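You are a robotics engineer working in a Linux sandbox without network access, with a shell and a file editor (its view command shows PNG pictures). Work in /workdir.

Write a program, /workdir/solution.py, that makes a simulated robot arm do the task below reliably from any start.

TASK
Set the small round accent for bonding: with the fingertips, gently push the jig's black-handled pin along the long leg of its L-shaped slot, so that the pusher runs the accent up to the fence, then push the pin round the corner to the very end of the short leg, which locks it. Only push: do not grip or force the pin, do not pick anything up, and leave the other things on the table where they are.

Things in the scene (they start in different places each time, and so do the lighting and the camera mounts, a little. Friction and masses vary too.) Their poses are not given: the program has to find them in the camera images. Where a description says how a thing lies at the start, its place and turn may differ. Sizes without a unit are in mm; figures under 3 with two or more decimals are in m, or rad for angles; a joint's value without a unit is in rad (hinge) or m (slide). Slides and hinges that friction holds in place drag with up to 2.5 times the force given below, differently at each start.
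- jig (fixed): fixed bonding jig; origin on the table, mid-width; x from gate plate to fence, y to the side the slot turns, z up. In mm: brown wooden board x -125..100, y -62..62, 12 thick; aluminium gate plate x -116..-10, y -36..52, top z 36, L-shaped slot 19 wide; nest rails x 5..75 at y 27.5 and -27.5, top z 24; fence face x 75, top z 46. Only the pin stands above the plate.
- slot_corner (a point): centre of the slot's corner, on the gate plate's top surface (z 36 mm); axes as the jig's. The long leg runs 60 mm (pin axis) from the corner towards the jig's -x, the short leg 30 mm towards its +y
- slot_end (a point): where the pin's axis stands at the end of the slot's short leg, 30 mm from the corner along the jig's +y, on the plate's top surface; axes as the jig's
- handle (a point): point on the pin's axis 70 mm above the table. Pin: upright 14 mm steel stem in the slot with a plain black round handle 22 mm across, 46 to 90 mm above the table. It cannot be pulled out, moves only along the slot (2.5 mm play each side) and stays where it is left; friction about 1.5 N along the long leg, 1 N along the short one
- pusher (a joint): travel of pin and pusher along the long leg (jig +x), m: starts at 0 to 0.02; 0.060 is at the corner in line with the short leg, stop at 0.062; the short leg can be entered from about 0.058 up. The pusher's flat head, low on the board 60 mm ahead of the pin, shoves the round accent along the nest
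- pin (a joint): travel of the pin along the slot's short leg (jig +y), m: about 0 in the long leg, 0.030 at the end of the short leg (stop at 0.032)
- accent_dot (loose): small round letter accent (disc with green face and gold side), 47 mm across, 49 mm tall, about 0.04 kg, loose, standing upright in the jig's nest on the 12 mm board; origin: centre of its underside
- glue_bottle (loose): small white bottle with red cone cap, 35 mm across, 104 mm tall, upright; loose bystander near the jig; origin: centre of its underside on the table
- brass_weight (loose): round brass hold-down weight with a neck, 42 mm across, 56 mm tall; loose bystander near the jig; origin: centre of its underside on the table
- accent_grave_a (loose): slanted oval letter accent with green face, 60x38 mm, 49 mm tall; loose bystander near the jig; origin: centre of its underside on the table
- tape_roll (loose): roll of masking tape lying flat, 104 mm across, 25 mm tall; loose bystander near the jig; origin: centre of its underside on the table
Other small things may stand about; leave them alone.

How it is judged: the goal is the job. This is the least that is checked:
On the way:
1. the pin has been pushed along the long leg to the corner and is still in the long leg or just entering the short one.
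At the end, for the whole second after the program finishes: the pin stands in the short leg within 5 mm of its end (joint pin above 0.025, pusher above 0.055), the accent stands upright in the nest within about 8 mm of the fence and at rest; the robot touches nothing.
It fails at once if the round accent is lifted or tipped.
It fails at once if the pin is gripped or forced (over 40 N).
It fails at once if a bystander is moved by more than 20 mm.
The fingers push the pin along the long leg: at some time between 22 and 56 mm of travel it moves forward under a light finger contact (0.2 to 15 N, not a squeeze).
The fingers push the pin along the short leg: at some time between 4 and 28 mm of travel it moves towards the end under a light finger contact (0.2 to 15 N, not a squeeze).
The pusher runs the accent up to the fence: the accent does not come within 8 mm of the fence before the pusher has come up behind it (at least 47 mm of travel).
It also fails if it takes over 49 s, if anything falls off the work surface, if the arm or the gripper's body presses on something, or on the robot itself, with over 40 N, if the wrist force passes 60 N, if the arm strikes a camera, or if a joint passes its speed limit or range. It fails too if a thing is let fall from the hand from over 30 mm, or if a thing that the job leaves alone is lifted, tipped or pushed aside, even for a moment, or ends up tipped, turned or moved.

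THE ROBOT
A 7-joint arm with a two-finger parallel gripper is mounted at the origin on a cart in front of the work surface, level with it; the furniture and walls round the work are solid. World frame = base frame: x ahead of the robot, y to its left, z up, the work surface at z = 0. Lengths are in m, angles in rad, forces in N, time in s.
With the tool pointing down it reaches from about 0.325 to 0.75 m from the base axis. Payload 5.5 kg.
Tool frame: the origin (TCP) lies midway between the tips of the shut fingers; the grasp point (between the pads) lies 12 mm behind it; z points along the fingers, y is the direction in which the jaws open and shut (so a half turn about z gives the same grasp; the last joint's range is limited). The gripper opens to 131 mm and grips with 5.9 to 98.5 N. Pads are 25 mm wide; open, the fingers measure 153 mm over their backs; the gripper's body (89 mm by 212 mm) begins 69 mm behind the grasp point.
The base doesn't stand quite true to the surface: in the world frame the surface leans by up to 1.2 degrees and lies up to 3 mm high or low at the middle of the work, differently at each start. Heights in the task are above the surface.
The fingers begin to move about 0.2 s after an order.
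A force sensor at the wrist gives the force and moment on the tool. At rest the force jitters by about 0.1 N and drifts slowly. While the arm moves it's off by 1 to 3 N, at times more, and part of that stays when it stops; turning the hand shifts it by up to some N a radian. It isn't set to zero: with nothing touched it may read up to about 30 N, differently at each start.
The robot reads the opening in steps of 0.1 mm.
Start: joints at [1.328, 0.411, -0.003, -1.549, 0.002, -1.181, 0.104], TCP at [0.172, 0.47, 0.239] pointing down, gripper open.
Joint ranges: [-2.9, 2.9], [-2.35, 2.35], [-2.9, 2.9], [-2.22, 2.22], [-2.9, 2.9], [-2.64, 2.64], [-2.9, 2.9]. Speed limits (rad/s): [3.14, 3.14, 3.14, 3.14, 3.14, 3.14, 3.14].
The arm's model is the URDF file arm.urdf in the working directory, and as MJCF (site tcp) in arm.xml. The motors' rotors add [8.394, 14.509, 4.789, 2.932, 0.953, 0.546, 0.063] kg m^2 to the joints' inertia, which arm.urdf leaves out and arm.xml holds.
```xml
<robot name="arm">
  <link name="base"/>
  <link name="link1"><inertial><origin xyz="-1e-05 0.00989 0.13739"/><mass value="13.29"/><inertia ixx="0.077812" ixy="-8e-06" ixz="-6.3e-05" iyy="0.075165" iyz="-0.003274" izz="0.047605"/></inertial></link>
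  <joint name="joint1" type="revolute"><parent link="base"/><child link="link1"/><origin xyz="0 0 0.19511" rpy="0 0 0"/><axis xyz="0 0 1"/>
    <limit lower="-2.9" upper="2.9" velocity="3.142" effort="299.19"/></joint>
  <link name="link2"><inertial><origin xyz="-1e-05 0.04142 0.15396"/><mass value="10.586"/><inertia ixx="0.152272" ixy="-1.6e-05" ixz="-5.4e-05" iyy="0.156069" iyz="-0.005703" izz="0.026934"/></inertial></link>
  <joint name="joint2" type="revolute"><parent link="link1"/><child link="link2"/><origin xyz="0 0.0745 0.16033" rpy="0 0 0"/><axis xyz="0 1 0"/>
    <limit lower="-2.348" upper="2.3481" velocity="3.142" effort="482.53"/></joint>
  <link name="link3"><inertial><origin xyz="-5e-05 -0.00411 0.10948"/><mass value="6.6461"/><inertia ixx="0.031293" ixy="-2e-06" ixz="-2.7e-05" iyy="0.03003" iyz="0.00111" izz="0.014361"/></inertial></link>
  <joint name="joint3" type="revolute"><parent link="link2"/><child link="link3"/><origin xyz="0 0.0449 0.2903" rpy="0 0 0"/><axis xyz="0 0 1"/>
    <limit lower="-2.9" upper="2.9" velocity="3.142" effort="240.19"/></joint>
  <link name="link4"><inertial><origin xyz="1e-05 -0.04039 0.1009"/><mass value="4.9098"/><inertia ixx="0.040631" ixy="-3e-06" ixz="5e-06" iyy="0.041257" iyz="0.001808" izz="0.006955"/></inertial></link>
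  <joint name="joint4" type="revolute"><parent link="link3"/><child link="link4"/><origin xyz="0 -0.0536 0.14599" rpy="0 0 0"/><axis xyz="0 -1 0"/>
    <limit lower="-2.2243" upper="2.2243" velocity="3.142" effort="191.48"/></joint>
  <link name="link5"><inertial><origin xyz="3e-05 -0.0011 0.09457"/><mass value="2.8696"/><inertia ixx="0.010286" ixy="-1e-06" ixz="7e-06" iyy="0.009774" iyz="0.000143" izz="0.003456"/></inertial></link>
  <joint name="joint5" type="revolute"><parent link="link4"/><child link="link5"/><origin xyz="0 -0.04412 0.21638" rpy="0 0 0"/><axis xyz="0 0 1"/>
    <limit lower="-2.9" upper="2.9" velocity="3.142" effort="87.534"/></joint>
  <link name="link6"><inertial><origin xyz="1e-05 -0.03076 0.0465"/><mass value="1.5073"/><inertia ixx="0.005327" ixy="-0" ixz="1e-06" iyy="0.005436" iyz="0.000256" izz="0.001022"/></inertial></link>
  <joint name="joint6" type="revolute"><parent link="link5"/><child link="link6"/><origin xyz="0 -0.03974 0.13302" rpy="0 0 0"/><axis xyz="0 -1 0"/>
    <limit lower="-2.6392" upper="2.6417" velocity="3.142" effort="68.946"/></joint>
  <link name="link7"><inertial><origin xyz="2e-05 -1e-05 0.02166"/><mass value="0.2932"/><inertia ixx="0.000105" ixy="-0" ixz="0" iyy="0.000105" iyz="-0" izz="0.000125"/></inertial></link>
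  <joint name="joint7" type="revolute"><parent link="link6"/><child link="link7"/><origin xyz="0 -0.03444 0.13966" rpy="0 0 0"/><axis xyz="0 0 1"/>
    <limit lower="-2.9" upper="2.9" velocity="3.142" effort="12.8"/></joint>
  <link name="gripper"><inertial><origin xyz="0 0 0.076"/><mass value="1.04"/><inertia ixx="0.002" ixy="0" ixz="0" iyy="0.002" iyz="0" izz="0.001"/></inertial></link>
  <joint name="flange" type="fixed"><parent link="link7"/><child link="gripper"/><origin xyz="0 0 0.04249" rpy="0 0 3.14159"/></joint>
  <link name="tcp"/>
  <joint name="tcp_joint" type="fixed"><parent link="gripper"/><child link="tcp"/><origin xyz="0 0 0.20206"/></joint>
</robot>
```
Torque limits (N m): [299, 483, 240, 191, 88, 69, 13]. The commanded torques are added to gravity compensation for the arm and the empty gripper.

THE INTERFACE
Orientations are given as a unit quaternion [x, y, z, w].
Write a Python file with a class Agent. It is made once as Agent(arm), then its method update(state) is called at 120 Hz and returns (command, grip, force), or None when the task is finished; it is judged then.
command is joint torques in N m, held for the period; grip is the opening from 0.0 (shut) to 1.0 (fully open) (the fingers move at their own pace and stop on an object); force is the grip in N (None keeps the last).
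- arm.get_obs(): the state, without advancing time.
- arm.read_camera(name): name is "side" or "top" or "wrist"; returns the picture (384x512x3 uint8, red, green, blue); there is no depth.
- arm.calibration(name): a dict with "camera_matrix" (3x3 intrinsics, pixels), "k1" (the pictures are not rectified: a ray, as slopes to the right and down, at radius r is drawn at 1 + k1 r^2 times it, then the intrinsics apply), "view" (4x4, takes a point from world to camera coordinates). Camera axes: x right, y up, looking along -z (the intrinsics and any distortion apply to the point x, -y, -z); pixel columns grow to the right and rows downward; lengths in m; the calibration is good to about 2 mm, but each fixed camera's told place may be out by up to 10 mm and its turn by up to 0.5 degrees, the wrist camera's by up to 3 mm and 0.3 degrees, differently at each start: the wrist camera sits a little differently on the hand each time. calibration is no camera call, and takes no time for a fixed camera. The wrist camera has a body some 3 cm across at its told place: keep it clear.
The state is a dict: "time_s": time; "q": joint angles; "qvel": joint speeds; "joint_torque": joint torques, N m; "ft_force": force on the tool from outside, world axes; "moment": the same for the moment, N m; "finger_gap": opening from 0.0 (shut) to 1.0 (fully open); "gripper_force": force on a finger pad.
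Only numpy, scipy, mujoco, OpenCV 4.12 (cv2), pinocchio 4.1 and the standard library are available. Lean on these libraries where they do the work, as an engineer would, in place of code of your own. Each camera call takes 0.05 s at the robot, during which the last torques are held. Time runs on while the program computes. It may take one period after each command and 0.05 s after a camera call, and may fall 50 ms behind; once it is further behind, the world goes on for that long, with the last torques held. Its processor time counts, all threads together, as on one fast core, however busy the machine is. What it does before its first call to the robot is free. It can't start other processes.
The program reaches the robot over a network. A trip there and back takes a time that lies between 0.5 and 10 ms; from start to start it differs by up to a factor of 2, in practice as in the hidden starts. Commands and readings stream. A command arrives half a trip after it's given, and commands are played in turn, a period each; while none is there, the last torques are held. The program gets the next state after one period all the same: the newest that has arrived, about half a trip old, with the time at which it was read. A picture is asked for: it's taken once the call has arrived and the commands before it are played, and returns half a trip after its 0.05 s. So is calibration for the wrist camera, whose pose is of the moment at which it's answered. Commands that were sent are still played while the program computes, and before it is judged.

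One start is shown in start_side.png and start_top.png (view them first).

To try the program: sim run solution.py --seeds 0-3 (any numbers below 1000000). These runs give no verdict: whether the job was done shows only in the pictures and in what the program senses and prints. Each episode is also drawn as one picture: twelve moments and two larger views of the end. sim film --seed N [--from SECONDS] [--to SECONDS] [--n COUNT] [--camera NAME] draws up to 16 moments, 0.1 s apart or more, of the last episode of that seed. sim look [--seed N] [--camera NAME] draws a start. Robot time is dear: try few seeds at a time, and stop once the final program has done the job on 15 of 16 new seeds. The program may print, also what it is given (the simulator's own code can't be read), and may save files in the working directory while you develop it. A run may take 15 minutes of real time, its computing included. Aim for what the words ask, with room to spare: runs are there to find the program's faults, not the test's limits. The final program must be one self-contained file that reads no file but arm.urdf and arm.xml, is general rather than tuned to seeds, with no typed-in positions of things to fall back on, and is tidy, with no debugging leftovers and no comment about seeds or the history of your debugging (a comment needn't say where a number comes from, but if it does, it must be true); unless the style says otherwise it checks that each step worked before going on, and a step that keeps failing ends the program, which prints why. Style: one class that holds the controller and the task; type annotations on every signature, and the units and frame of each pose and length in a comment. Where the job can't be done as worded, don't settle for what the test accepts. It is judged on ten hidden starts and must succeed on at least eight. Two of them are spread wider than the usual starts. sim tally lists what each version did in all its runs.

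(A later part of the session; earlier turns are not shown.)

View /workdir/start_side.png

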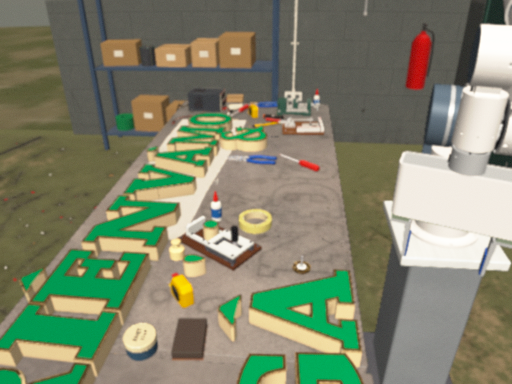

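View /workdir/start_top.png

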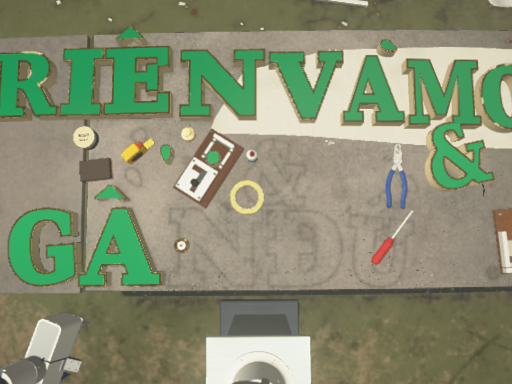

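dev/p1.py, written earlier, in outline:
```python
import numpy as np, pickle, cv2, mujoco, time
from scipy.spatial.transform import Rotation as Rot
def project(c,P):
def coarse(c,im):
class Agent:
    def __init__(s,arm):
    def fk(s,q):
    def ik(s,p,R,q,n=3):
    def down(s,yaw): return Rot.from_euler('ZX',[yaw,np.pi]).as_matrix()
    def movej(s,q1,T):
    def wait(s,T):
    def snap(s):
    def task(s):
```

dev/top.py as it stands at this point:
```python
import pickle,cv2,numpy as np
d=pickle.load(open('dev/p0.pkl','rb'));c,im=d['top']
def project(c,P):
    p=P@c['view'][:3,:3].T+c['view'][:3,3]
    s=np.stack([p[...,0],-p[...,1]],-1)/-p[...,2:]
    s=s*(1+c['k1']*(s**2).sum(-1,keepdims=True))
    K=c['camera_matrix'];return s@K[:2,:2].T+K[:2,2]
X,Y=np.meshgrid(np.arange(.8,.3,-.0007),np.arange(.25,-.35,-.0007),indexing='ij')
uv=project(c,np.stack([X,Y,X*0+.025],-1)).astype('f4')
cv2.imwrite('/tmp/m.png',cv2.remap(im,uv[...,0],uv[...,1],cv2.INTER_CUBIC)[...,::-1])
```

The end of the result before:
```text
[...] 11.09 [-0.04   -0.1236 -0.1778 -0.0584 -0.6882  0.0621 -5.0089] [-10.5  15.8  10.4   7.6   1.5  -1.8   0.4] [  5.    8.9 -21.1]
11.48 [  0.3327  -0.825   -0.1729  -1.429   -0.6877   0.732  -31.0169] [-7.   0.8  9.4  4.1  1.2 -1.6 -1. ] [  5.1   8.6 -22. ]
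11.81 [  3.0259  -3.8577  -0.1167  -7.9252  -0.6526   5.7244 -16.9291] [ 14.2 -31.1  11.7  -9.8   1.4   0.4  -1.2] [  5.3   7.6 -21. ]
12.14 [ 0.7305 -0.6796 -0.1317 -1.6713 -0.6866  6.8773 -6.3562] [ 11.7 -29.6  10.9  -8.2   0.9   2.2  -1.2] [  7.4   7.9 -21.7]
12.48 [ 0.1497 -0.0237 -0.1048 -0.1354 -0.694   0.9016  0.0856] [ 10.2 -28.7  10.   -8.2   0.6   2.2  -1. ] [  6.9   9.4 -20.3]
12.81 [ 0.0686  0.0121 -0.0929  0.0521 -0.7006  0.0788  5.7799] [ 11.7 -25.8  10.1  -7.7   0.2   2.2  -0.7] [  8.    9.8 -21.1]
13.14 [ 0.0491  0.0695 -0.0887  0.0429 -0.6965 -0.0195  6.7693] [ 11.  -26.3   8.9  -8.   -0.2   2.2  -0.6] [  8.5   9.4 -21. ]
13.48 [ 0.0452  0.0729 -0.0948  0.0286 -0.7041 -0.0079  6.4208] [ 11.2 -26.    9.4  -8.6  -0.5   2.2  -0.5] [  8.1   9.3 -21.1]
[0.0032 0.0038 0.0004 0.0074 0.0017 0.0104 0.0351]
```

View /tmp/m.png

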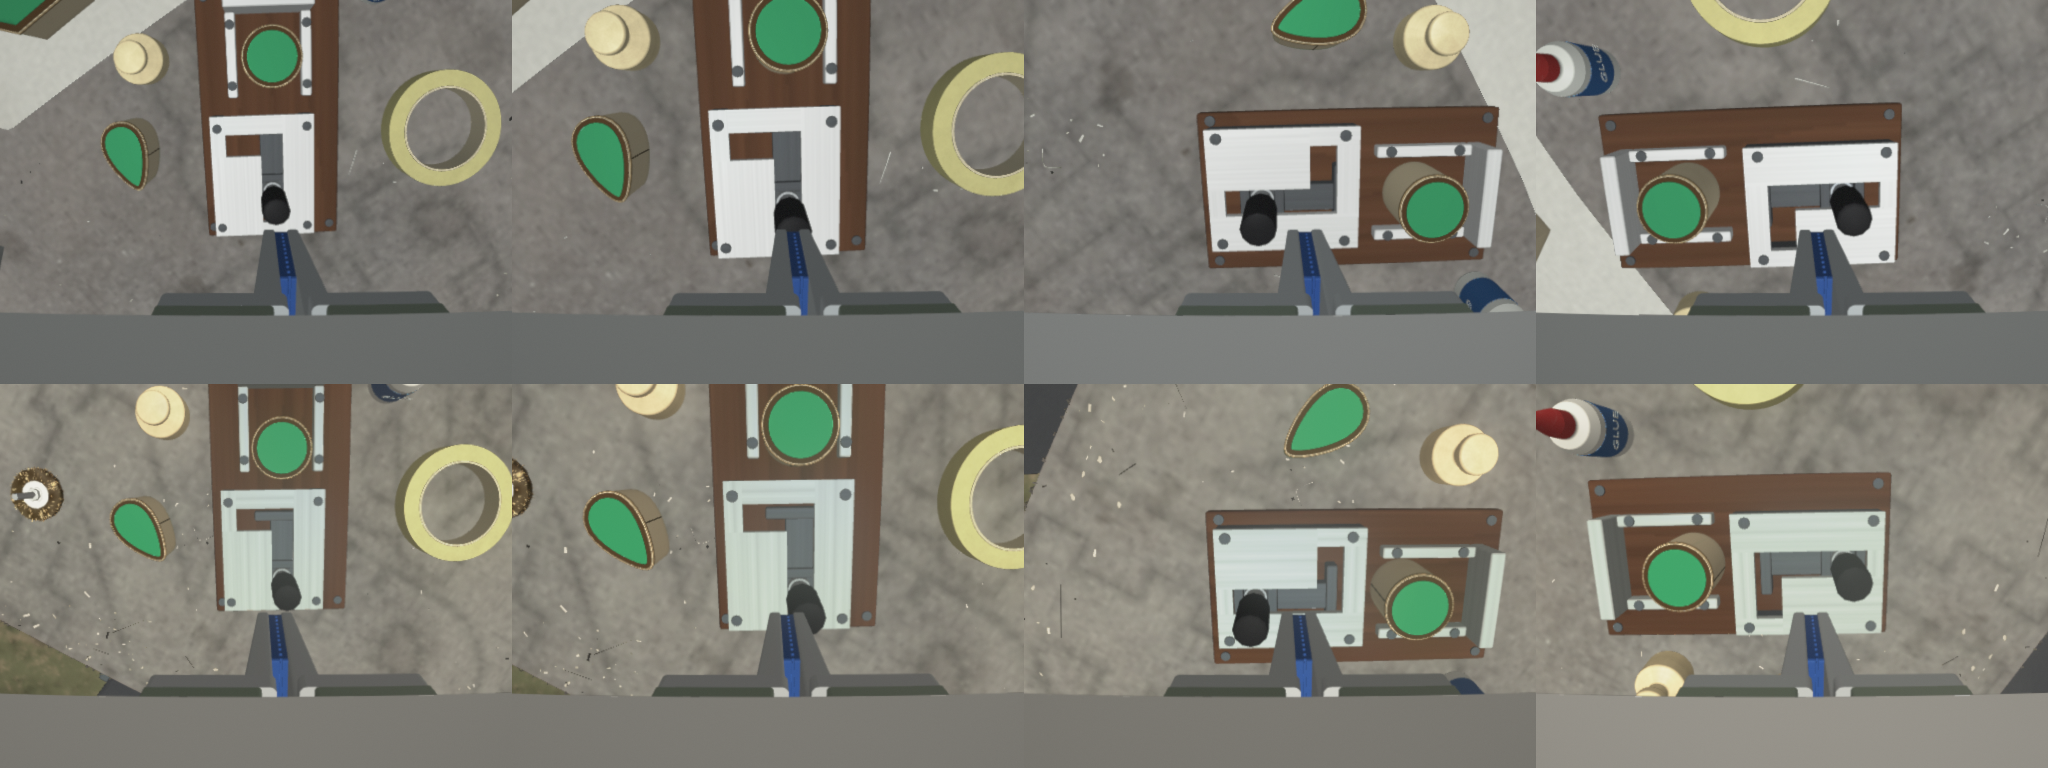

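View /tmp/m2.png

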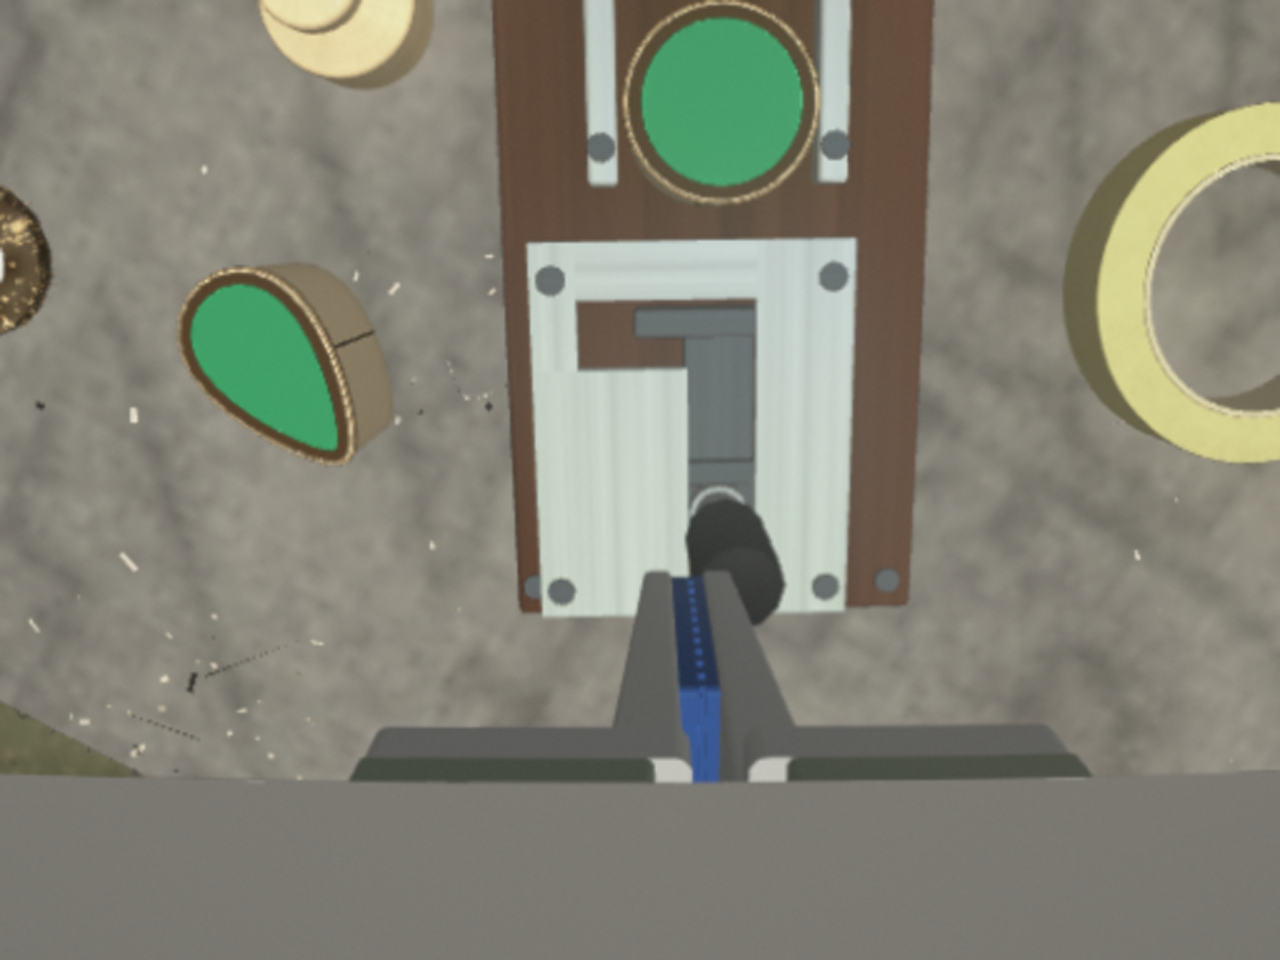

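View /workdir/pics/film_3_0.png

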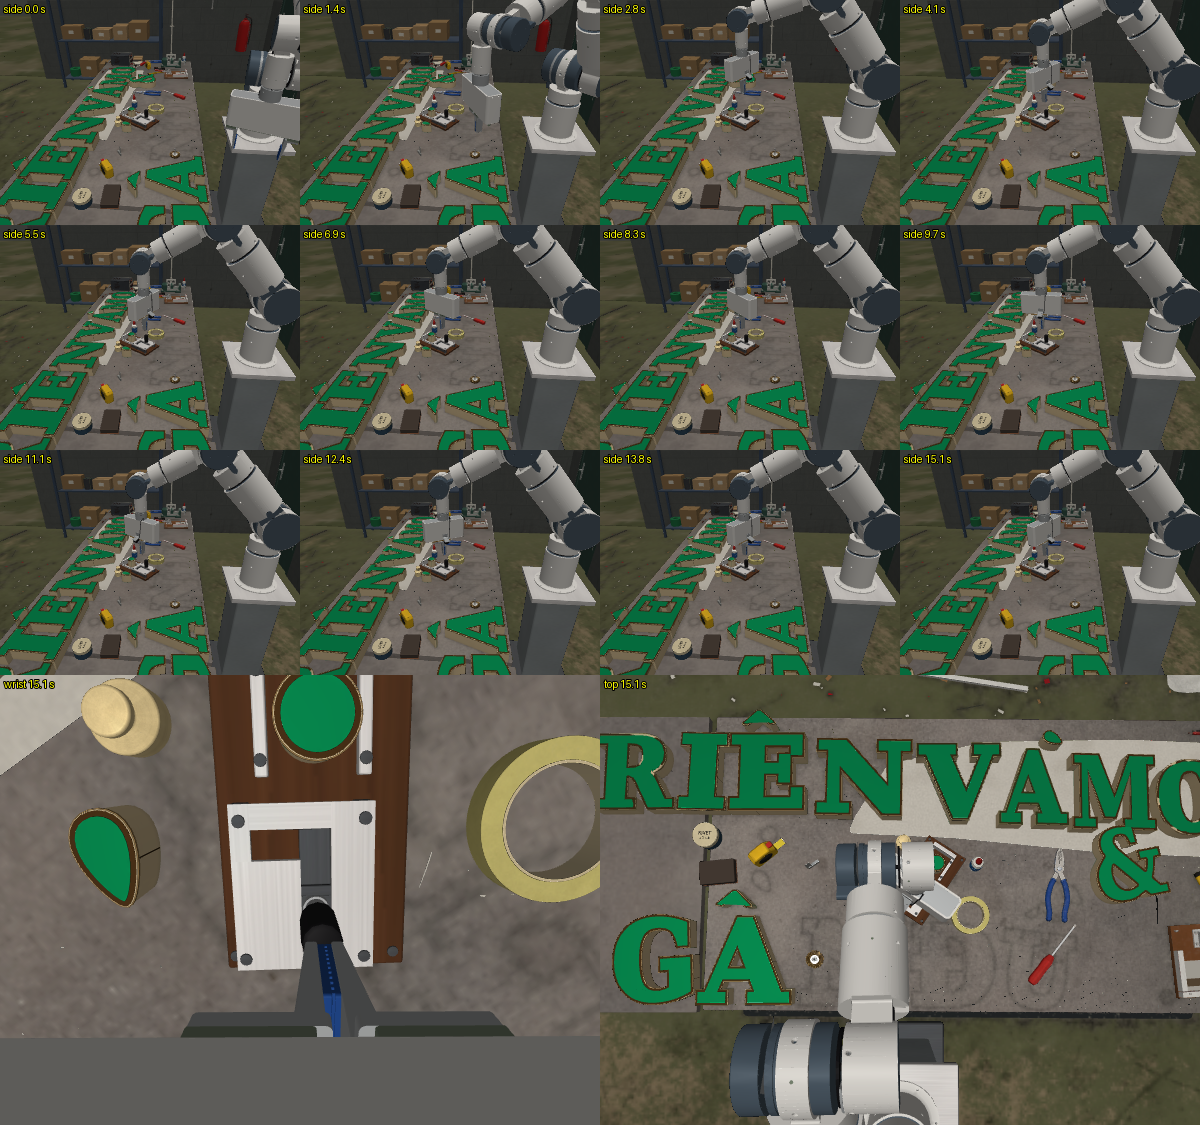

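```bash
cd /workdir; cat > dev/fr.py <<'E'
import pickle,numpy as np,mujoco
np.set_printoptions(precision=2,suppress=True,linewidth=150)
m=mujoco.MjModel.from_xml_path('arm.xml');m.opt.gravity[:]=0;d=mujoco.MjData(m)
for f in ['0.668','0.548']:
    top,pics,log,side=pickle.load(open(f'dev/p1_{f}.pkl','rb'))
    L=np.array(log)[2:];t=L[:,0];v=L[:,15:22];tau=L[:,22:29]
    from scipy.signal import savgol_filter as sg
    a=sg(v,15,2,deriv=1,delta=1/120,axis=0);r=[]
    for i in range(len(L)):
        d.qpos[:]=L[i,8:15];d.qvel[:]=v[i];d.qacc[:]=a[i];mujoco.mj_inverse(m,d);r.append(tau[i]-d.qfrc_inverse)
    r=np.array(r)
    for j in range(7):
        k=np.abs(v[:,j])>.015
        if k.sum()>20:
            A=np.c_[np.sign(v[k,j]),v[k,j],np.ones(k.sum())];x=np.linalg.lstsq(A,r[k,j])[0];print(f,j,k.sum(),x,(A@x-r[k,j]).std().round(2))
    print(v[-50:].std(0)*1e3)
E
python dev/fr.py
cat > dev/fit.py <<'E'
import pickle,numpy as np,cv2,sys
sys.path.insert(0,'dev');from p1 import project
from scipy.spatial.transform import Rotation as Rot
from scipy.optimize import least_squares
from scipy.ndimage import map_coordinates
out=[]
for f in ['0.668','0.548']:
    top,pics,log,side=pickle.load(open(f'dev/p1_{f}.pkl','rb'))
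    x,y,yaw=top[2]
    for k in [0,2,3]:
      q,c,im=pics[k];p=np.array([x,y,0,yaw])
      def W(p,P): return Rot.from_euler('z',p[3]).apply(P.reshape(-1,3)).reshape(P.shape)+p[:3]
      C=np.array([[-116,-36],[-10,-36],[-10,52],[-116,52]])/1e3
      P=[];N=[]
      for a,b in zip(C,np.roll(C,-1,0)):
        for u in np.linspace(.15,.85,20):P.append(np.r_[a+(b-a)*u,.036]);dd=(b-a)/np.linalg.norm(b-a);N.append([dd[1],-dd[0],0])
      P=np.array(P);N=np.array(N);g=im.min(2).astype('f4')
      for w in [.012,.005,.002,.002]:
        s=np.arange(-w,w,.0002);uv=project(c,W(p,P[:,None]+N[:,None]*s[:,None]))
        pr=map_coordinates(g,[uv[...,1],uv[...,0]],order=1);from scipy.ndimage import gaussian_filter1d as G
        i=G(pr,3,axis=1,order=1).argmin(1);obs=uv[np.arange(len(P)),i];t=uv[:,-1]-uv[:,0];t/=np.linalg.norm(t,axis=1)[:,None]
        r=least_squares(lambda p:((project(c,W(p,P))-obs)*t).sum(1),p,loss='soft_l1',f_scale=.5);p=r.x
      print(f,k,p,np.median(abs(r.fun)))
      X,Y=np.meshgrid(np.arange(.1,-.13,-.0004),np.arange(.07,-.07,-.0004),indexing='ij')
      uv=project(c,W(p,np.stack([X,Y,X*0+.036],-1))).astype('f4');o=cv2.remap(im,uv[...,0],uv[...,1],cv2.INTER_CUBIC);out.append(o)
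      gg=o.min(2).astype(float)
      def e(prof,ax):
        dg=np.abs(G(prof,1.5,order=1));return [round(ax[i]*1e3,1) for i in range(1,len(dg)-1) if dg[i]>8 and dg[i]>=dg[i-1] and dg[i]>dg[i+1]]
      print('  x edges y=25',e(gg[:,110:116].mean(1),X[:,0]),' y edges x=-35',e(gg[335:341].mean(0),Y[0]),'y edges x=-55',e(gg[385:391].mean(0),Y[0]),'x edges y=0',e(gg[:,172:178].mean(1),X[:,0]))
cv2.imwrite('/tmp/m.png',np.hstack(out)[...,::-1])
E
python dev/fit.py | sed 's/np.float64//g'
```

View /tmp/m.png

```text
0.668 0 483 [11.16  5.56 -0.07] 0.75
0.668 1 618 [27.98 17.02 -0.04] 1.24
0.668 3 652 [8.37 4.66 0.  ] 0.28
0.668 5 488 [2.16 0.9  0.  ] 0.05
0.668 6 990 [ 0.67  0.37 -0.  ] 0.01
[1.92 1.82 1.93 1.91 1.72 1.57 1.56]
0.548 0 385 [11.08  5.56 -0.12] 0.68
0.548 1 363 [27.32 16.97 -0.01] 1.19
0.548 3 608 [ 8.31  4.41 -0.03] 0.26
0.548 5 480 [2.15 0.95 0.  ] 0.04
0.548 6 1003 [0.67 0.37 0.  ] 0.01
[1.81 1.71 2.04 1.57 1.99 1.42 1.88]
0.668 0 [ 0.6613 -0.0773  0.0049 -0.5756] 0.10949886047839841
  x edges y=25 [(81.2), (76.4), (70.4), (-10.0), (-26.0), (-44.0), (-116.4)]  y edges x=-35 [(58.4), (52.0), (38.8), (-9.6), (-36.0), (-56.4)] y edges x=-55 [(58.4), (52.0), (9.2), (-9.2), (-36.0), (-56.0)] x edges y=0 [(80.4), (76.0), (70.4), (61.6), (60.0), (13.6), (12.0), (-10.0), (-26.0), (-68.0), (-70.4), (-106.8), (-113.2)]
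0.668 2 [ 0.6639 -0.0789  0.0049 -0.577 ] 0.013066853587085262
  x edges y=25 [(99.2), (89.6), (78.8), (63.2), (-10.0), (-25.6), (-44.4), (-116.0), (-119.6)]  y edges x=-35 [(64.0), (52.0), (39.2), (-9.2), (-24.8)] y edges x=-55 [(64.0), (52.0), (9.2), (-9.2), (-20.8)] x edges y=0 [(89.6), (78.8), (66.8), (22.8), (20.8), (-10.0), (-26.0), (-69.2), (-89.6), (-104.0), (-116.0), (-119.6)]
0.668 3 [ 0.6622 -0.075   0.0049 -0.5796] 0.03895888013126378
  x edges y=25 [(91.6), (89.6), (78.8), (68.4), (62.4), (26.8), (14.8), (9.6), (2.8), (0.8), (-10.0), (-26.0), (-44.4), (-47.2), (-54.4), (-64.0), (-71.2), (-75.2), (-96.4), (-116.0), (-118.4)]  y edges x=-35 [(52.4), (39.6), (37.2), (6.8), (-9.2), (-36.0), (-62.8)] y edges x=-55 [(26.0), (9.6), (-9.2), (-36.0), (-62.8)] x edges y=0 [(89.6), (78.8), (66.4), (20.0), (18.4), (8.8), (-10.0), (-26.0), (-70.0), (-91.2), (-104.0), (-116.0), (-118.0)]
0.548 0 [0.554  0.0459 0.0035 0.5401] 0.19054454143299404
  x edges y=25 [(73.2), (-9.6), (-25.6), (-44.0), (-116.4)]  y edges x=-35 [(59.2), (51.6), (39.2), (-9.2), (-36.0), (-55.6)] y edges x=-55 [(59.2), (52.0), (9.6), (-9.6), (-36.0)] x edges y=0 [(72.8), (0.0), (-1.6), (-10.0), (-25.6), (-78.0), (-80.0), (-116.4)]
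0.548 2 [0.5494 0.0543 0.0023 0.5418] 0.24652164364433887
  x edges y=25 [(84.4), (67.6), (62.4), (55.6), (14.8), (8.0), (2.0), (-10.0), (-25.6), (-44.4), (-116.0), (-120.4)]  y edges x=-35 [(54.0), (40.8), (27.6), (-20.8), (-46.4)] y edges x=-55 [(54.0), (40.8), (-2.0), (-20.0), (-22.0)] x edges y=0 [(90.0), (79.6), (15.6), (-10.0), (-25.6), (-44.4), (-116.0), (-120.4)]
0.548 3 [0.5555 0.0467 0.0031 0.5376] 0.03434640690539638
  x edges y=25 [(89.2), (78.8), (67.6), (62.0), (56.4), (47.2), (13.2), (9.2), (2.0), (0.0), (-10.0), (-25.6), (-44.4), (-87.6), (-103.6), (-116.0), (-119.2)]  y edges x=-35 [(52.0), (39.2), (37.2), (21.2), (-9.2), (-36.0), (-62.0)] y edges x=-55 [(35.2), (9.2), (-9.2), (-36.0), (-62.0)] x edges y=0 [(89.2), (78.8), (53.6), (51.6), (6.8), (5.2), (-10.0), (-25.6), (-30.0), (-104.4), (-116.0), (-118.8)]
```

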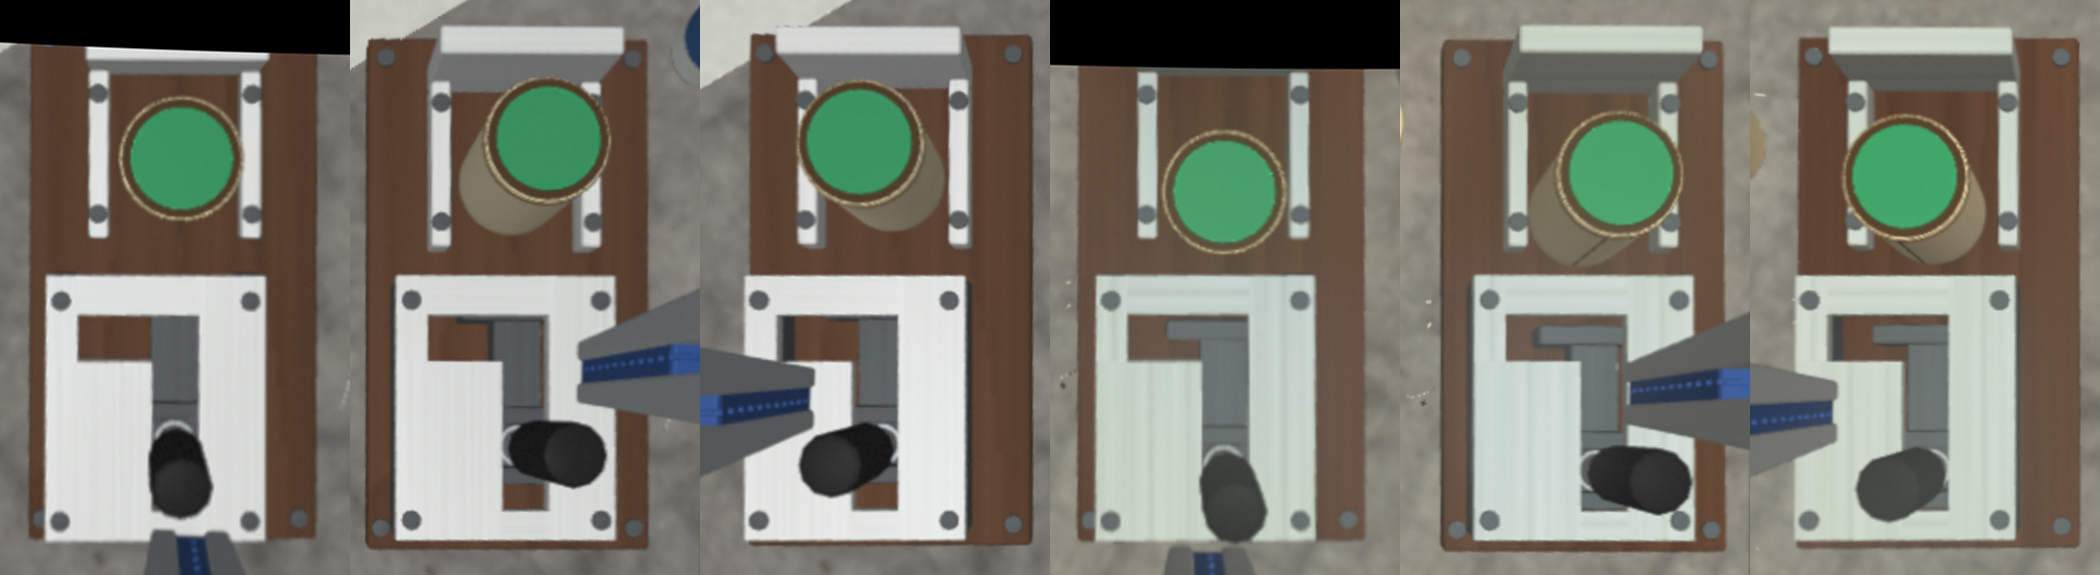

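```bash
cd /workdir; cat > solution.py <<'E'
"""Push the bonding jig's pin along its L-shaped slot with the back of a shut finger.

The top camera finds the jig roughly and two opposed wrist pictures fix its pose. Each leg of the
slot is then pushed until the wrist sensor feels its end, and checked in a new wrist picture.

Lengths are in m, angles in rad, forces in N and times in s. "World" is the robot's base frame.
"Jig" has its origin on the table, x along the long leg, y along the short leg and z up.
A pose is a 4x4 matrix. The hand always points down; its yaw is the world heading of the tool's x.
"""
from collections.abc import Generator
from pathlib import Path
from typing import Any

import cv2
import mujoco
import numpy as np
from scipy.ndimage import gaussian_filter1d, map_coordinates
from scipy.optimize import least_squares
from scipy.spatial.transform import Rotation

Array = np.ndarray
View = dict[str, Any]  # a camera's calibration, with its picture under "image"
Steps = Generator[None, None, Any]  # a part of the task; it yields once per control period

# The jig's geometry: m, jig frame. Rectangles are (x from, x to, y from, y to).
BOARD = (-0.125, 0.100, -0.062, 0.062)
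PLATE = (-0.116, -0.010, -0.036, 0.052)
LONG_SLOT = (-0.1045, -0.0255, -0.0095, 0.0095)
SHORT_SLOT = (-0.0445, -0.0255, -0.0095, 0.0395)
RAILS_AND_FENCE = ((0.005, 0.075, 0.0235, 0.0315), (0.005, 0.075, -0.0315, -0.0235),
                   (0.075, 0.085, -0.035, 0.035))
PLATE_TOP = 0.036
FENCE_X = 0.075
SLOT_CORNER = np.array([-0.035, 0.0])  # the pin's axis (x, y) at the corner
SLOT_END = np.array([-0.035, 0.030])  # the pin's axis (x, y) at the end of the short leg
STOP_BEYOND = 0.002  # each leg's stop lies this far past those points
HANDLE_RADIUS, HANDLE_BOTTOM, HANDLE_TOP = 0.011, 0.046, 0.090
ACCENT_RADIUS, ACCENT_TOP = 0.0235, 0.061

# Where the TCP works: m, jig frame.
LOOK_AT = np.array([-0.045, 0.008])  # (x, y) about which the wrist pictures are taken
LOOK_BACK = 0.040  # the TCP stands this far behind it, so that the fingers hide nothing
LOOK_HEIGHT = 0.150
HOVER_HEIGHT = 0.125  # above the handle and the bystanders
PUSH_HEIGHT = 0.066
FINGER_BACK = 0.010  # from the TCP to the back of a shut finger
CLEARANCE = 0.008  # between finger and handle on the way down and up

# Pushing.
PUSH_SPEED, CREEP_SPEED = 0.020, 0.006  # m/s
PUSH_ACCELERATION = 0.08  # m/s^2
CREEP_ZONE = 0.007  # m before the expected stop
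OVERTRAVEL = 0.005  # m past the expected stop, at most
STOP_FORCE = 3.0  # N above the sliding force: the pin has met its stop
FORCE_LIMIT = 11.0  # N: no move near the jig goes on beyond this
ARRIVED = 0.0015  # m: the pin may stand this far short of a leg's end
FENCE_GAP = 0.006  # m: the accent may stand this far from the fence
TRIES = 3
LAST_TRY_TIME = 36.0  # s: a push begun later would not end in time

# Joint control. The gains act on acceleration, through the mass matrix.
PERIOD = 1 / 120  # s
KP, KD, KI = 400.0, 32.0, 1500.0
INTEGRAL_LIMIT = 0.01  # rad s
DRY_FRICTION = np.array([9.5, 23.0, 9.5, 7.0, 2.5, 1.8, 0.55])  # N m
VISCOUS_FRICTION = np.array([5.5, 17.0, 5.5, 4.5, 1.0, 0.9, 0.37])  # N m s/rad
PEAK_JOINT_SPEED = 2.0  # rad/s
JOINT_MARGIN = 0.1  # rad, kept from the ends of the joints' ranges
GRIP_FORCE = 20.0  # N, holds the empty fingers shut


class Agent:
    """The joint controller and the task that feeds it."""

    def __init__(self, arm: Any) -> None:
        cv2.setNumThreads(1)
        self.arm = arm
        path = Path(__file__).with_name("arm.xml")
        self.model = mujoco.MjModel.from_xml_path(str(path) if path.exists() else "arm.xml")
        self.model.opt.gravity[:] = 0.0  # the robot compensates gravity itself
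        self.data = mujoco.MjData(self.model)
        self.state: dict[str, Any] = {}
        self.q_ref = np.zeros(7)  # rad
        self.v_ref = np.zeros(7)  # rad/s
        self.a_ref = np.zeros(7)  # rad/s^2
        self.integral = np.zeros(7)  # rad s
        self.force = np.zeros(3)  # smoothed wrist force: N, world axes
        self.jig = np.eye(4)  # pose of the jig in the world
        self.steps = self.run()

    # ------------------------------------------------------------------ controller

    def update(self, state: dict[str, Any]) -> tuple[Array, float, float] | None:
        """Advance the task by one period and return torques, opening and grip force."""
        if not self.state:
            self.q_ref = np.array(state["q"])
            self.force = np.array(state["ft_force"])
        self.state = state
        self.force = self.force + 0.3 * (state["ft_force"] - self.force)
        try:
            next(self.steps)
        except StopIteration:
            return None
        return self.torques(), 0.0, GRIP_FORCE

    def torques(self) -> Array:
        """Computed-torque PID with friction feed-forward: N m."""
        error = self.q_ref - self.state["q"]
        self.integral = np.clip(self.integral + error * PERIOD, -INTEGRAL_LIMIT, INTEGRAL_LIMIT)
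        self.data.qpos[:] = self.state["q"]
        self.data.qvel[:] = self.v_ref
        self.data.qacc[:] = (self.a_ref + KP * error + KD * (self.v_ref - self.state["qvel"])
                             + KI * self.integral)
        mujoco.mj_inverse(self.model, self.data)
        friction = DRY_FRICTION * np.tanh(self.v_ref / 0.003) + VISCOUS_FRICTION * self.v_ref
        return self.data.qfrc_inverse + friction

    def track(self, q: Array) -> None:
        """Make q (rad) the joint reference for this period."""
        v = (q - self.q_ref) / PERIOD
        self.q_ref, self.v_ref, self.a_ref = q, v, (v - self.v_ref) / PERIOD

    # ------------------------------------------------------------------ kinematics

    @staticmethod
    def pose(position: Array, rotation_vector: Array) -> Array:
        """The pose with this position (m) and rotation (rad), in the frame they are given in."""
        matrix = np.eye(4)
        matrix[:3, :3] = Rotation.from_rotvec(rotation_vector).as_matrix()
        matrix[:3, 3] = position
        return matrix

    @staticmethod
    def transform(pose: Array, points: Array) -> Array:
        """Take points (m, last axis xyz) from a pose's own frame to the frame it is given in."""
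        return points @ pose[:3, :3].T + pose[:3, 3]

    @staticmethod
    def heading(pose: Array) -> float:
        """Heading (rad) of the x axis of a pose in the world."""
        return float(np.arctan2(pose[1, 0], pose[0, 0]))

    def above(self, xy: Array, height: float) -> Array:
        """World position (m) of the point at xy and height (m, jig frame)."""
        return self.transform(self.jig, np.append(xy, height))

    def tcp(self, q: Array) -> Array:
        """World pose of the TCP at joint angles q (rad)."""
        self.data.qpos[:] = q
        mujoco.mj_kinematics(self.model, self.data)
        matrix = np.eye(4)
        matrix[:3, :3] = self.data.site_xmat[0].reshape(3, 3)
        matrix[:3, 3] = self.data.site_xpos[0]
        return matrix

    def solve(self, position: Array, yaw: float, seed: Array, iterations: int) -> Array:
        """Joint angles for a TCP position (m, world) and yaw. Joint 3 keeps the seed's angle."""
        rotation = Rotation.from_euler("ZX", [yaw, np.pi]).as_matrix()
        q, jacobian = seed.copy(), np.zeros((6, 7))
        for _ in range(iterations):
            now = self.tcp(q)
            mujoco.mj_comPos(self.model, self.data)
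            mujoco.mj_jacSite(self.model, self.data, jacobian[:3], jacobian[3:], 0)
            jacobian[:, 2] = 0.0
            error = np.append(position - now[:3, 3],
                              Rotation.from_matrix(rotation @ now[:3, :3].T).as_rotvec())
            step = jacobian.T @ np.linalg.solve(jacobian @ jacobian.T + 1e-6 * np.eye(6), error)
            q += step / max(1.0, np.abs(step).max() / 0.3)
        return q

    def plan(self, position: Array, yaws: list[float]) -> Array:
        """Joint angles for a TCP position (m, world), at the nearest reachable one of the yaws."""
        options = []
        for yaw in yaws:
            seed = self.q_ref.copy()
            seed[0] = np.arctan2(position[1], position[0])
            seed[6] = (seed[0] - yaw + np.pi) % (2 * np.pi) - np.pi
            q = self.solve(position, yaw, seed, 12)
            low, high = self.model.jnt_range.T
            in_range = np.all((q > low + JOINT_MARGIN) & (q < high - JOINT_MARGIN))
            if in_range and np.linalg.norm(self.tcp(q)[:3, 3] - position) < 1e-4:
                options.append(q)
        if not options:
            raise RuntimeError(f"the hand cannot reach {position.round(3)}")
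        return min(options, key=lambda q: abs(q[6] - self.q_ref[6]))

    # ------------------------------------------------------------------ motion

    @staticmethod
    def profile(duration: float) -> Array:
        """Minimum-jerk progress from 0 to 1, one value per period."""
        u = np.linspace(0.0, 1.0, int(duration / PERIOD) + 1)[1:]
        return u**3 * (10 - 15 * u + 6 * u**2)

    def hold(self, duration: float) -> Steps:
        """Stand still for the duration (s)."""
        self.v_ref, self.a_ref = np.zeros(7), np.zeros(7)
        for _ in range(int(duration / PERIOD)):
            yield

    def move_joints(self, goal: Array) -> Steps:
        """Move to the joint angles (rad); only for use above everything on the table."""
        start = self.q_ref
        distance = np.linalg.norm(self.tcp(goal)[:3, 3] - self.tcp(start)[:3, 3])
        duration = max(1.875 * np.abs(goal - start).max() / PEAK_JOINT_SPEED, 0.7 + 3.0 * distance)
        for progress in self.profile(duration):
            self.track(start + progress * (goal - start))
            yield
        yield from self.hold(0.1)

    def move_line(self, goal: Array, duration: float, guarded: bool = False) -> Steps:
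        """Move the TCP straight to the goal (m, world); False if a guarded move met something."""
        start, zero = self.tcp(self.q_ref), self.force
        for progress in self.profile(duration):
            if guarded and np.linalg.norm(self.force - zero) > FORCE_LIMIT:
                yield from self.hold(PERIOD)
                return False
            position = start[:3, 3] + progress * (goal - start[:3, 3])
            self.track(self.solve(position, self.heading(start), self.q_ref, 2))
            yield
        return True

    def slide(self, direction: Array, to_stop: float) -> Steps:
        """Push along a world unit vector until the stop, expected after to_stop (m), is felt.

        Returns how the push ended, in words.
        """
        start, zero = self.tcp(self.q_ref), self.force
        travel, speed, outcome = 0.0, 0.0, ""
        sliding: list[float] = []  # N, while the pin is expected to slide freely
        while not outcome or speed > 0.0:
            push = float((zero - self.force) @ direction)
            creeping = travel > to_stop - CREEP_ZONE
            if not creeping and travel > CLEARANCE + 0.002:
                sliding.append(push)
            if not outcome:
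                if np.linalg.norm(self.force - zero) > FORCE_LIMIT:
                    outcome = "reached the force limit"
                elif creeping and sliding and push > np.median(sliding[-40:]) + STOP_FORCE:
                    outcome = f"felt the stop at {push:.1f} N"
                elif travel > to_stop + OVERTRAVEL:
                    outcome = "felt no stop"
            wanted = 0.0 if outcome else CREEP_SPEED if creeping else PUSH_SPEED
            change = PUSH_ACCELERATION * PERIOD * (4.0 if outcome else 1.0)
            speed = float(np.clip(wanted, speed - change, speed + change))
            travel += speed * PERIOD
            position = start[:3, 3] + travel * direction
            self.track(self.solve(position, self.heading(start), self.q_ref, 2))
            yield
        return outcome

    # ------------------------------------------------------------------ vision

    def photograph(self, camera: str) -> View:
        """A picture and its calibration. The arm must be at rest."""
        image = self.arm.read_camera(camera).astype(np.float32)
        return {**self.arm.calibration(camera), "image": image}

    @classmethod
    def project(cls, view: View, frame: Array, points: Array) -> Array:
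        """Pixels (column, row) of points (m) given in a frame, itself a world pose."""
        local = cls.transform(np.asarray(view["view"]) @ frame, points)
        slopes = local[..., :2] * [1.0, -1.0] / -local[..., 2:]
        slopes = slopes * (1.0 + view["k1"] * np.sum(slopes**2, axis=-1, keepdims=True))
        intrinsics = np.asarray(view["camera_matrix"])
        return slopes @ intrinsics[:2, :2].T + intrinsics[:2, 2]

    @classmethod
    def rectify(cls, view: View, frame: Array, xs: Array, ys: Array, height: float) -> Array:
        """The picture resampled on a grid (m, in the frame) at a height; rows are xs."""
        grid = np.stack(np.meshgrid(xs, ys, [height], indexing="ij"), axis=-1)[:, :, 0]
        pixels = cls.project(view, frame, grid).astype(np.float32)
        return cv2.remap(view["image"], pixels, None, cv2.INTER_LINEAR)

    @staticmethod
    def paint_jig(x: Array, y: Array) -> Array:
        """Rough colours of the jig seen from above at points x, y (m, jig frame)."""
        table, wood, metal, slot = (140, 135, 125), (100, 60, 40), (225, 225, 225), (80, 70, 65)
        picture = np.full((*x.shape, 3), table, np.float32)
        layers = [(BOARD, wood), (PLATE, metal), (LONG_SLOT, slot), (SHORT_SLOT, slot)]
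        for (x0, x1, y0, y1), colour in layers + [(part, metal) for part in RAILS_AND_FENCE]:
            picture[(x > x0) & (x < x1) & (y > y0) & (y < y1)] = colour
        return picture

    @classmethod
    def match_jig(cls, view: View, frame: Array, area: tuple[float, ...], cell: float,
                  yaws: Array, centre_x: float, radius: float) -> Steps:
        """Search a rectangle (m, in the frame) for the part of the jig round (centre_x, 0).

        The template reaches a radius (m) each way from there, in cells of the given size (m).
        Returns the best correlation and the jig's world pose.
        """
        xs, ys = np.arange(area[0], area[1], cell), np.arange(area[2], area[3], cell)
        picture = cls.rectify(view, frame, xs, ys, PLATE_TOP)
        half = round(radius / cell)
        u, v = np.mgrid[-half:half + 1, -half:half + 1] * cell
        best, best_pose = -1.0, frame
        for yaw in yaws:
            cos, sin = np.cos(yaw), np.sin(yaw)
            template = cls.paint_jig(centre_x + cos * u + sin * v, cos * v - sin * u)
            _, score, _, (column, row) = cv2.minMaxLoc(
                cv2.matchTemplate(picture, template, cv2.TM_CCOEFF_NORMED))
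            if score > best:
                origin = [xs[row + half] - cos * centre_x, ys[column + half] - sin * centre_x, 0.0]
                best, best_pose = score, frame @ cls.pose(np.array(origin), np.array([0, 0, yaw]))
            yield
        return best, best_pose

    @staticmethod
    def plate_edges() -> tuple[Array, Array]:
        """Points (m, jig frame) on the edges of the plate's top, and normals off the metal."""
        x0, x1, y0, y1 = PLATE
        back, front, right, left = LONG_SLOT
        inner, end = SHORT_SLOT[0], SHORT_SLOT[3]
        outlines = ([(x0, y0), (x1, y0), (x1, y1), (x0, y1)],
                    [(back, right), (back, left), (inner, left), (inner, end), (front, end),
                     (front, right)])
        points, normals = [], []
        for outline in map(np.array, outlines):
            for a, b in zip(outline, np.roll(outline, -1, axis=0)):
                length = np.linalg.norm(b - a)
                along = (b - a) / length
                for distance in np.arange(0.004, length - 0.003, 0.003):
                    points.append([*(a + distance * along), PLATE_TOP])
                    normals.append([along[1], -along[0], 0.0])
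        return np.array(points), np.array(normals)

    @classmethod
    def fit_plate(cls, view: View, guess: Array) -> Steps:
        """Refine the jig's world pose on the plate's edges; also gives the share that fit."""
        points, normals = cls.plate_edges()
        whiteness = view["image"].min(axis=2)
        change = np.zeros(6)  # shift (m) and rotation vector (rad) in the guess's frame
        for reach in (0.005, 0.003, 0.002):
            offsets = np.arange(-reach, reach, 0.0001)
            lines = cls.project(view, guess @ cls.pose(change[:3], change[3:]),
                                points[:, None] + normals[:, None] * offsets[:, None])
            profiles = map_coordinates(whiteness, [lines[..., 1], lines[..., 0]], order=1)
            slopes = gaussian_filter1d(profiles, 6.0, axis=1, order=1)
            edges = lines[np.arange(len(points)), slopes.argmin(axis=1)]
            across = lines[:, -1] - lines[:, 0]
            across /= np.linalg.norm(across, axis=1, keepdims=True)
            seen = slopes.min(axis=1) < -1.0

            def residuals(trial: Array) -> Array:
                """Edge misses in pixels, then a weak pull towards a level jig."""
                pixels = cls.project(view, guess @ cls.pose(trial[:3], trial[3:]), points)
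                return np.append(np.sum((pixels - edges) * across, axis=1)[seen], 20 * trial[3:5])

            fit = least_squares(residuals, change, loss="soft_l1", f_scale=0.3, max_nfev=20,
                                x_scale=[0.001] * 3 + [0.01] * 3)
            change = fit.x
            yield
        share = np.sum(np.abs(fit.fun[:-2]) < 0.7) / len(points)
        return share, guess @ cls.pose(change[:3], change[3:])

    @classmethod
    def find_pin(cls, view: View, jig: Array) -> Array | None:
        """The pin's axis (x, y in m, jig frame): where the handle's dark outline fits best."""
        x, y = np.meshgrid(np.arange(-0.099, -0.030, 0.0005), np.arange(-0.004, 0.035, 0.0005))
        in_slot = (y < 0.004) | (x > SLOT_CORNER[0] - 0.004)
        axes = np.column_stack([x[in_slot], y[in_slot]])
        angles = np.linspace(0.0, 2 * np.pi, 32, endpoint=False)
        normals = np.column_stack([np.cos(angles), np.sin(angles)])
        camera = np.linalg.inv(np.asarray(view["view"]) @ jig)[:2, 3]
        facing = (camera - axes) @ normals.T > HANDLE_RADIUS
        heights = np.where(facing, HANDLE_BOTTOM, HANDLE_TOP)
        brightness = np.log(view["image"].max(axis=2) + 10.0)
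        rings = []
        for radius in (HANDLE_RADIUS - 0.0008, HANDLE_RADIUS + 0.0008):
            pixels = cls.project(view, jig, np.dstack([axes[:, None] + radius * normals, heights]))
            rings.append(cv2.remap(brightness, pixels.astype(np.float32), None, cv2.INTER_LINEAR))
        scores = np.tanh((rings[1] - rings[0]) / 0.5).mean(axis=1)
        return axes[scores.argmax()] if scores.max() > 0.3 else None

    @classmethod
    def find_accent_gap(cls, view: View, jig: Array) -> float | None:
        """The gap (m) from the accent to the fence, or None if no upright accent is in the nest."""
        cell = 0.001
        xs, ys = np.arange(-0.020, 0.090, cell), np.arange(-0.035, 0.035, cell)
        red, green, blue = cv2.split(cls.rectify(view, jig, xs, ys, ACCENT_TOP))
        rows, _ = np.nonzero((green > 1.4 * red) & (green > 1.15 * blue))
        face_radius = cell * np.sqrt(len(rows) / np.pi)
        if not 0.7 * ACCENT_RADIUS < face_radius < ACCENT_RADIUS:
            return None
        return float(FENCE_X - ACCENT_RADIUS - xs[rows].mean())

    @classmethod
    def read_jig(cls, view: View, guess: Array) -> Steps:
        """From a wrist picture: the jig's world pose, the pin and the accent's gap, or None."""
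        centre_x = (PLATE[0] + PLATE[1]) / 2
        area = (centre_x - 0.095, centre_x + 0.095, -0.095, 0.095)
        level = cls.pose(guess[:3, 3], np.array([0.0, 0.0, cls.heading(guess)]))
        _, rough = yield from cls.match_jig(view, level, area, 0.0015,
                                            np.radians(np.arange(-8, 9, 2)), centre_x, 0.060)
        share, jig = yield from cls.fit_plate(view, rough)
        pin = cls.find_pin(view, jig)
        if share < 0.6 or pin is None:
            return None
        return jig, pin, cls.find_accent_gap(view, jig)

    # ------------------------------------------------------------------ task

    def run(self) -> Steps:
        """The whole task. A step that keeps failing ends it, with the hand clear of the jig."""
        try:
            yield from self.spot_jig()
            pin = yield from self.survey_jig()
            pin, _ = yield from self.push_leg("long", pin, SLOT_CORNER, np.array([1.0, 0.0]))
            pin, gap = yield from self.push_leg("short", pin, SLOT_END, np.array([0.0, 1.0]))
            if gap is None:
                raise RuntimeError("the pin is locked, but no upright accent is seen in the nest")
            if gap > FENCE_GAP:
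                raise RuntimeError(f"the accent stands {gap * 1e3:.1f} mm from the fence")
            print(f"Done: pin locked, accent {gap * 1e3:.1f} mm from the fence.")
        except RuntimeError as error:
            print(f"Gave up: {error}.")
        yield from self.hold(0.2)

    def spot_jig(self) -> Steps:
        """Find the jig roughly in the top picture, anywhere within reach and at any turn."""
        for _ in range(TRIES):
            score, self.jig = yield from self.match_jig(
                self.photograph("top"), np.eye(4), (0.15, 0.95, -0.55, 0.55), 0.004,
                np.radians(np.arange(-180, 180, 5)), (BOARD[0] + BOARD[1]) / 2, 0.120)
            if score > 0.4:
                return
        raise RuntimeError("the jig is not seen in the top picture")

    def inspect(self, side: float) -> Steps:
        """Read the jig with the wrist camera over its +y (side 1) or -y (side -1) edge."""
        for attempt in range(TRIES):
            centre = self.above(LOOK_AT, LOOK_HEIGHT + 0.02 * attempt)
            bearing = np.arctan2(centre[1], centre[0])
            turn = (self.heading(self.jig) - bearing + np.pi) % (2 * np.pi) - np.pi
            yaw = bearing + np.clip(turn, -1.0, 1.0) + side * np.pi / 2  # within joint 7's range
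            position = centre - LOOK_BACK * np.array([np.cos(yaw), np.sin(yaw), 0.0])
            yield from self.move_joints(self.plan(position, [yaw]))
            yield from self.hold(0.3)
            reading = yield from self.read_jig(self.photograph("wrist"), self.jig)
            if reading is not None:
                return reading
        raise RuntimeError("the gate plate and its pin are not seen in the wrist picture")

    def survey_jig(self) -> Steps:
        """Fix the jig's pose and return the pin (x, y in m, jig frame).

        The two pictures are half a turn apart, so that the sideways error of the wrist camera's
        calibration cancels in their mean.
        """
        first, first_pin, _ = yield from self.inspect(-1.0)
        self.jig = first
        second, second_pin, _ = yield from self.inspect(1.0)
        if np.linalg.norm(first[:3, 3] - second[:3, 3]) > 0.02:
            raise RuntimeError("the two wrist pictures disagree on where the jig is")
        rotation = Rotation.from_matrix([first[:3, :3], second[:3, :3]]).mean()
        self.jig = self.pose((first[:3, 3] + second[:3, 3]) / 2, rotation.as_rotvec())
        return (first_pin + second_pin) / 2

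    def push_leg(self, name: str, pin: Array, end: Array, direction: Array) -> Steps:
        """Bring the pin to a leg's end (both x, y in m, jig frame) along a jig unit vector.

        Returns the pin and the accent's gap (m) as seen afterwards.
        """
        for _ in range(TRIES):
            if self.state["time_s"] > LAST_TRY_TIME:
                raise RuntimeError(f"no time is left to push the {name} leg")
            outcome = yield from self.stroke(pin, end, direction)
            _, pin, gap = yield from self.inspect(1.0)
            beyond = float((pin - end) @ direction)
            print(f"{name} leg: {outcome}; pin seen {beyond * 1e3:+.1f} mm from the leg's end")
            if beyond > -ARRIVED:
                return pin, gap
        raise RuntimeError(f"the pin does not reach the end of the {name} leg")

    def stroke(self, pin: Array, end: Array, direction: Array) -> Steps:
        """Come down behind the pin, push it to the end, back off and rise. Returns the outcome.

        The pin, the end and the direction are as in push_leg.
        """
        if self.state["finger_gap"] > 0.02:
            raise RuntimeError("the fingers are not shut")
        behind = pin - direction * (HANDLE_RADIUS + FINGER_BACK + CLEARANCE)  # m, jig frame
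        forward = self.jig[:3, :2] @ direction  # world axes
        yaw = np.arctan2(forward[1], forward[0]) + np.pi / 2  # a finger's back faces the pin
        yield from self.move_joints(self.plan(self.above(behind, HOVER_HEIGHT), [yaw, yaw + np.pi]))
        outcome = "met something on the way down"
        if (yield from self.move_line(self.above(behind, PUSH_HEIGHT), 1.2, guarded=True)):
            yield from self.hold(0.3)
            to_stop = CLEARANCE + float((end - pin) @ direction) + STOP_BEYOND
            outcome = yield from self.slide(forward, to_stop)
            yield from self.move_line(self.tcp(self.q_ref)[:3, 3] - CLEARANCE * forward, 0.5)
        rise = (HOVER_HEIGHT - PUSH_HEIGHT) * self.jig[:3, 2]
        yield from self.move_line(self.tcp(self.q_ref)[:3, 3] + rise, 0.8)
        return outcome
E
cat > dev/off.py <<'E'
import pickle,numpy as np,cv2,sys,time
sys.path.insert(0,'.');from solution import *
np.set_printoptions(precision=4,suppress=True,linewidth=150)
def run(g):
    try:
        while 1: next(g)
    except StopIteration as e: return e.value
A=Agent
for f in ['0.668','0.548']:
    top,pics,log,side=pickle.load(open(f'dev/p1_{f}.pkl','rb'))
    v={**top[0],'image':top[1].astype('f4')};t=time.time()
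    sc,J=run(A.match_jig(v,np.eye(4), (0.15, 0.95, -0.55, 0.55), 0.004,np.radians(np.arange(-180, 180, 5)), -.0125, 0.120));print(sc,J[:3,3],A.heading(J),time.time()-t)
    for q,c,im in pics:
        v={**c,'image':im.astype('f4')};t=time.time();r=run(A.read_jig(v,J));t=time.time()-t
        if r is None: print(None);continue
        print(r[0][:3,3],Rotation.from_matrix(r[0][:3,:3]).as_euler('xyz'),r[1],r[2],run(A.fit_plate(v,r[0]))[0],round(t,3))
# top matcher on the look pictures (calibration of another start, so only the score and turn count)
import glob
for p in [f'pics/look_{i}.png' for i in range(1,7)]+['start_top.png']:
    v={**top[0],'image':cv2.imread(p)[...,::-1].astype('f4')}
    r=[run(A.match_jig(v,np.eye(4), (0.15, 0.95, -0.55, 0.55), 0.004,[y], -.0125, 0.120)) for y in np.radians(np.arange(-180, 180, 5))]
    sc,J=max(r,key=lambda a:a[0]);print(p,round(sc,2),J[:3,3],np.degrees(A.heading(J)).round(),'runner-up',max(s for s,K in r if np.abs(K-J).max()>.3 or np.abs(K-J)[:3,3].max()>.04))
E
python dev/off.py
```

```text
0.7305285334587097 [ 0.6682 -0.0772  0.    ] -0.6108652381980153 0.48032689094543457
[ 0.6609 -0.0769  0.0043] [ 0.0091  0.0085 -0.5789] [-0.0785  0.    ] 0.016156600517687615 0.8489583333333334 0.078
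[ 0.6608 -0.0772  0.0042] [ 0.0036  0.0074 -0.5791] [-0.0795  0.    ] 0.016477836879432578 0.8385416666666666 0.073
[ 0.6635 -0.0789  0.0038] [-0.0003  0.0122 -0.5791] [-0.0785  0.0005] 0.016312824956672398 0.875 0.078
[ 0.6625 -0.0744  0.0044] [ 0.0134  0.0017 -0.5796] [-0.078 -0.001] 0.016135497835497795 0.84375 0.075
[ 0.6607 -0.0772  0.0041] [ 0.0035  0.0085 -0.5791] [-0.08  0.  ] 0.01651067615658359 0.8385416666666666 0.072
0.7598633766174316 [0.5488 0.0563 0.    ] 0.5235987755982988 0.4475419521331787
[0.5534 0.0457 0.002 ] [0.0057 0.0157 0.5394] [-0.088  0.   ] 0.029408304498269856 0.9166666666666666 0.085
[0.5535 0.0457 0.0017] [0.0052 0.016  0.5398] [-0.0895  0.    ] 0.029446040034812843 0.875 0.083
[0.5548 0.0442 0.0017] [0.0003 0.0178 0.5399] [-0.0885  0.0015] 0.02959783549783546 0.8489583333333334 0.074
[0.5549 0.0471 0.0019] [0.0115 0.0124 0.5393] [-0.0875 -0.0015] 0.029512998266897707 0.8854166666666666 0.072
[0.5534 0.0457 0.0016] [0.0064 0.0173 0.5397] [-0.089   0.0005] 0.029492214532871933 0.875 0.073
pics/look_1.png 0.75 [ 0.6282 -0.0892  0.    ] -35.0 runner-up 0.4549926519393921
pics/look_2.png 0.76 [0.5488 0.0563 0.    ] 30.0 runner-up 0.4126632511615753
pics/look_3.png 0.74 [ 0.6213 -0.1313  0.    ] -25.0 runner-up 0.41642218828201294
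pics/look_4.png 0.75 [ 0.5305 -0.1569  0.    ] 5.0 runner-up 0.465957373380661
pics/look_5.png 0.75 [0.5968 0.0558 0.    ] -30.0 runner-up 0.40890398621559143
pics/look_6.png 0.61 [ 0.6501 -0.0252  0.    ] -15.0 runner-up 0.43037158250808716
start_top.png 0.73 [0.6482 0.1308 0.    ] -35.0 runner-up 0.4003438353538513
```

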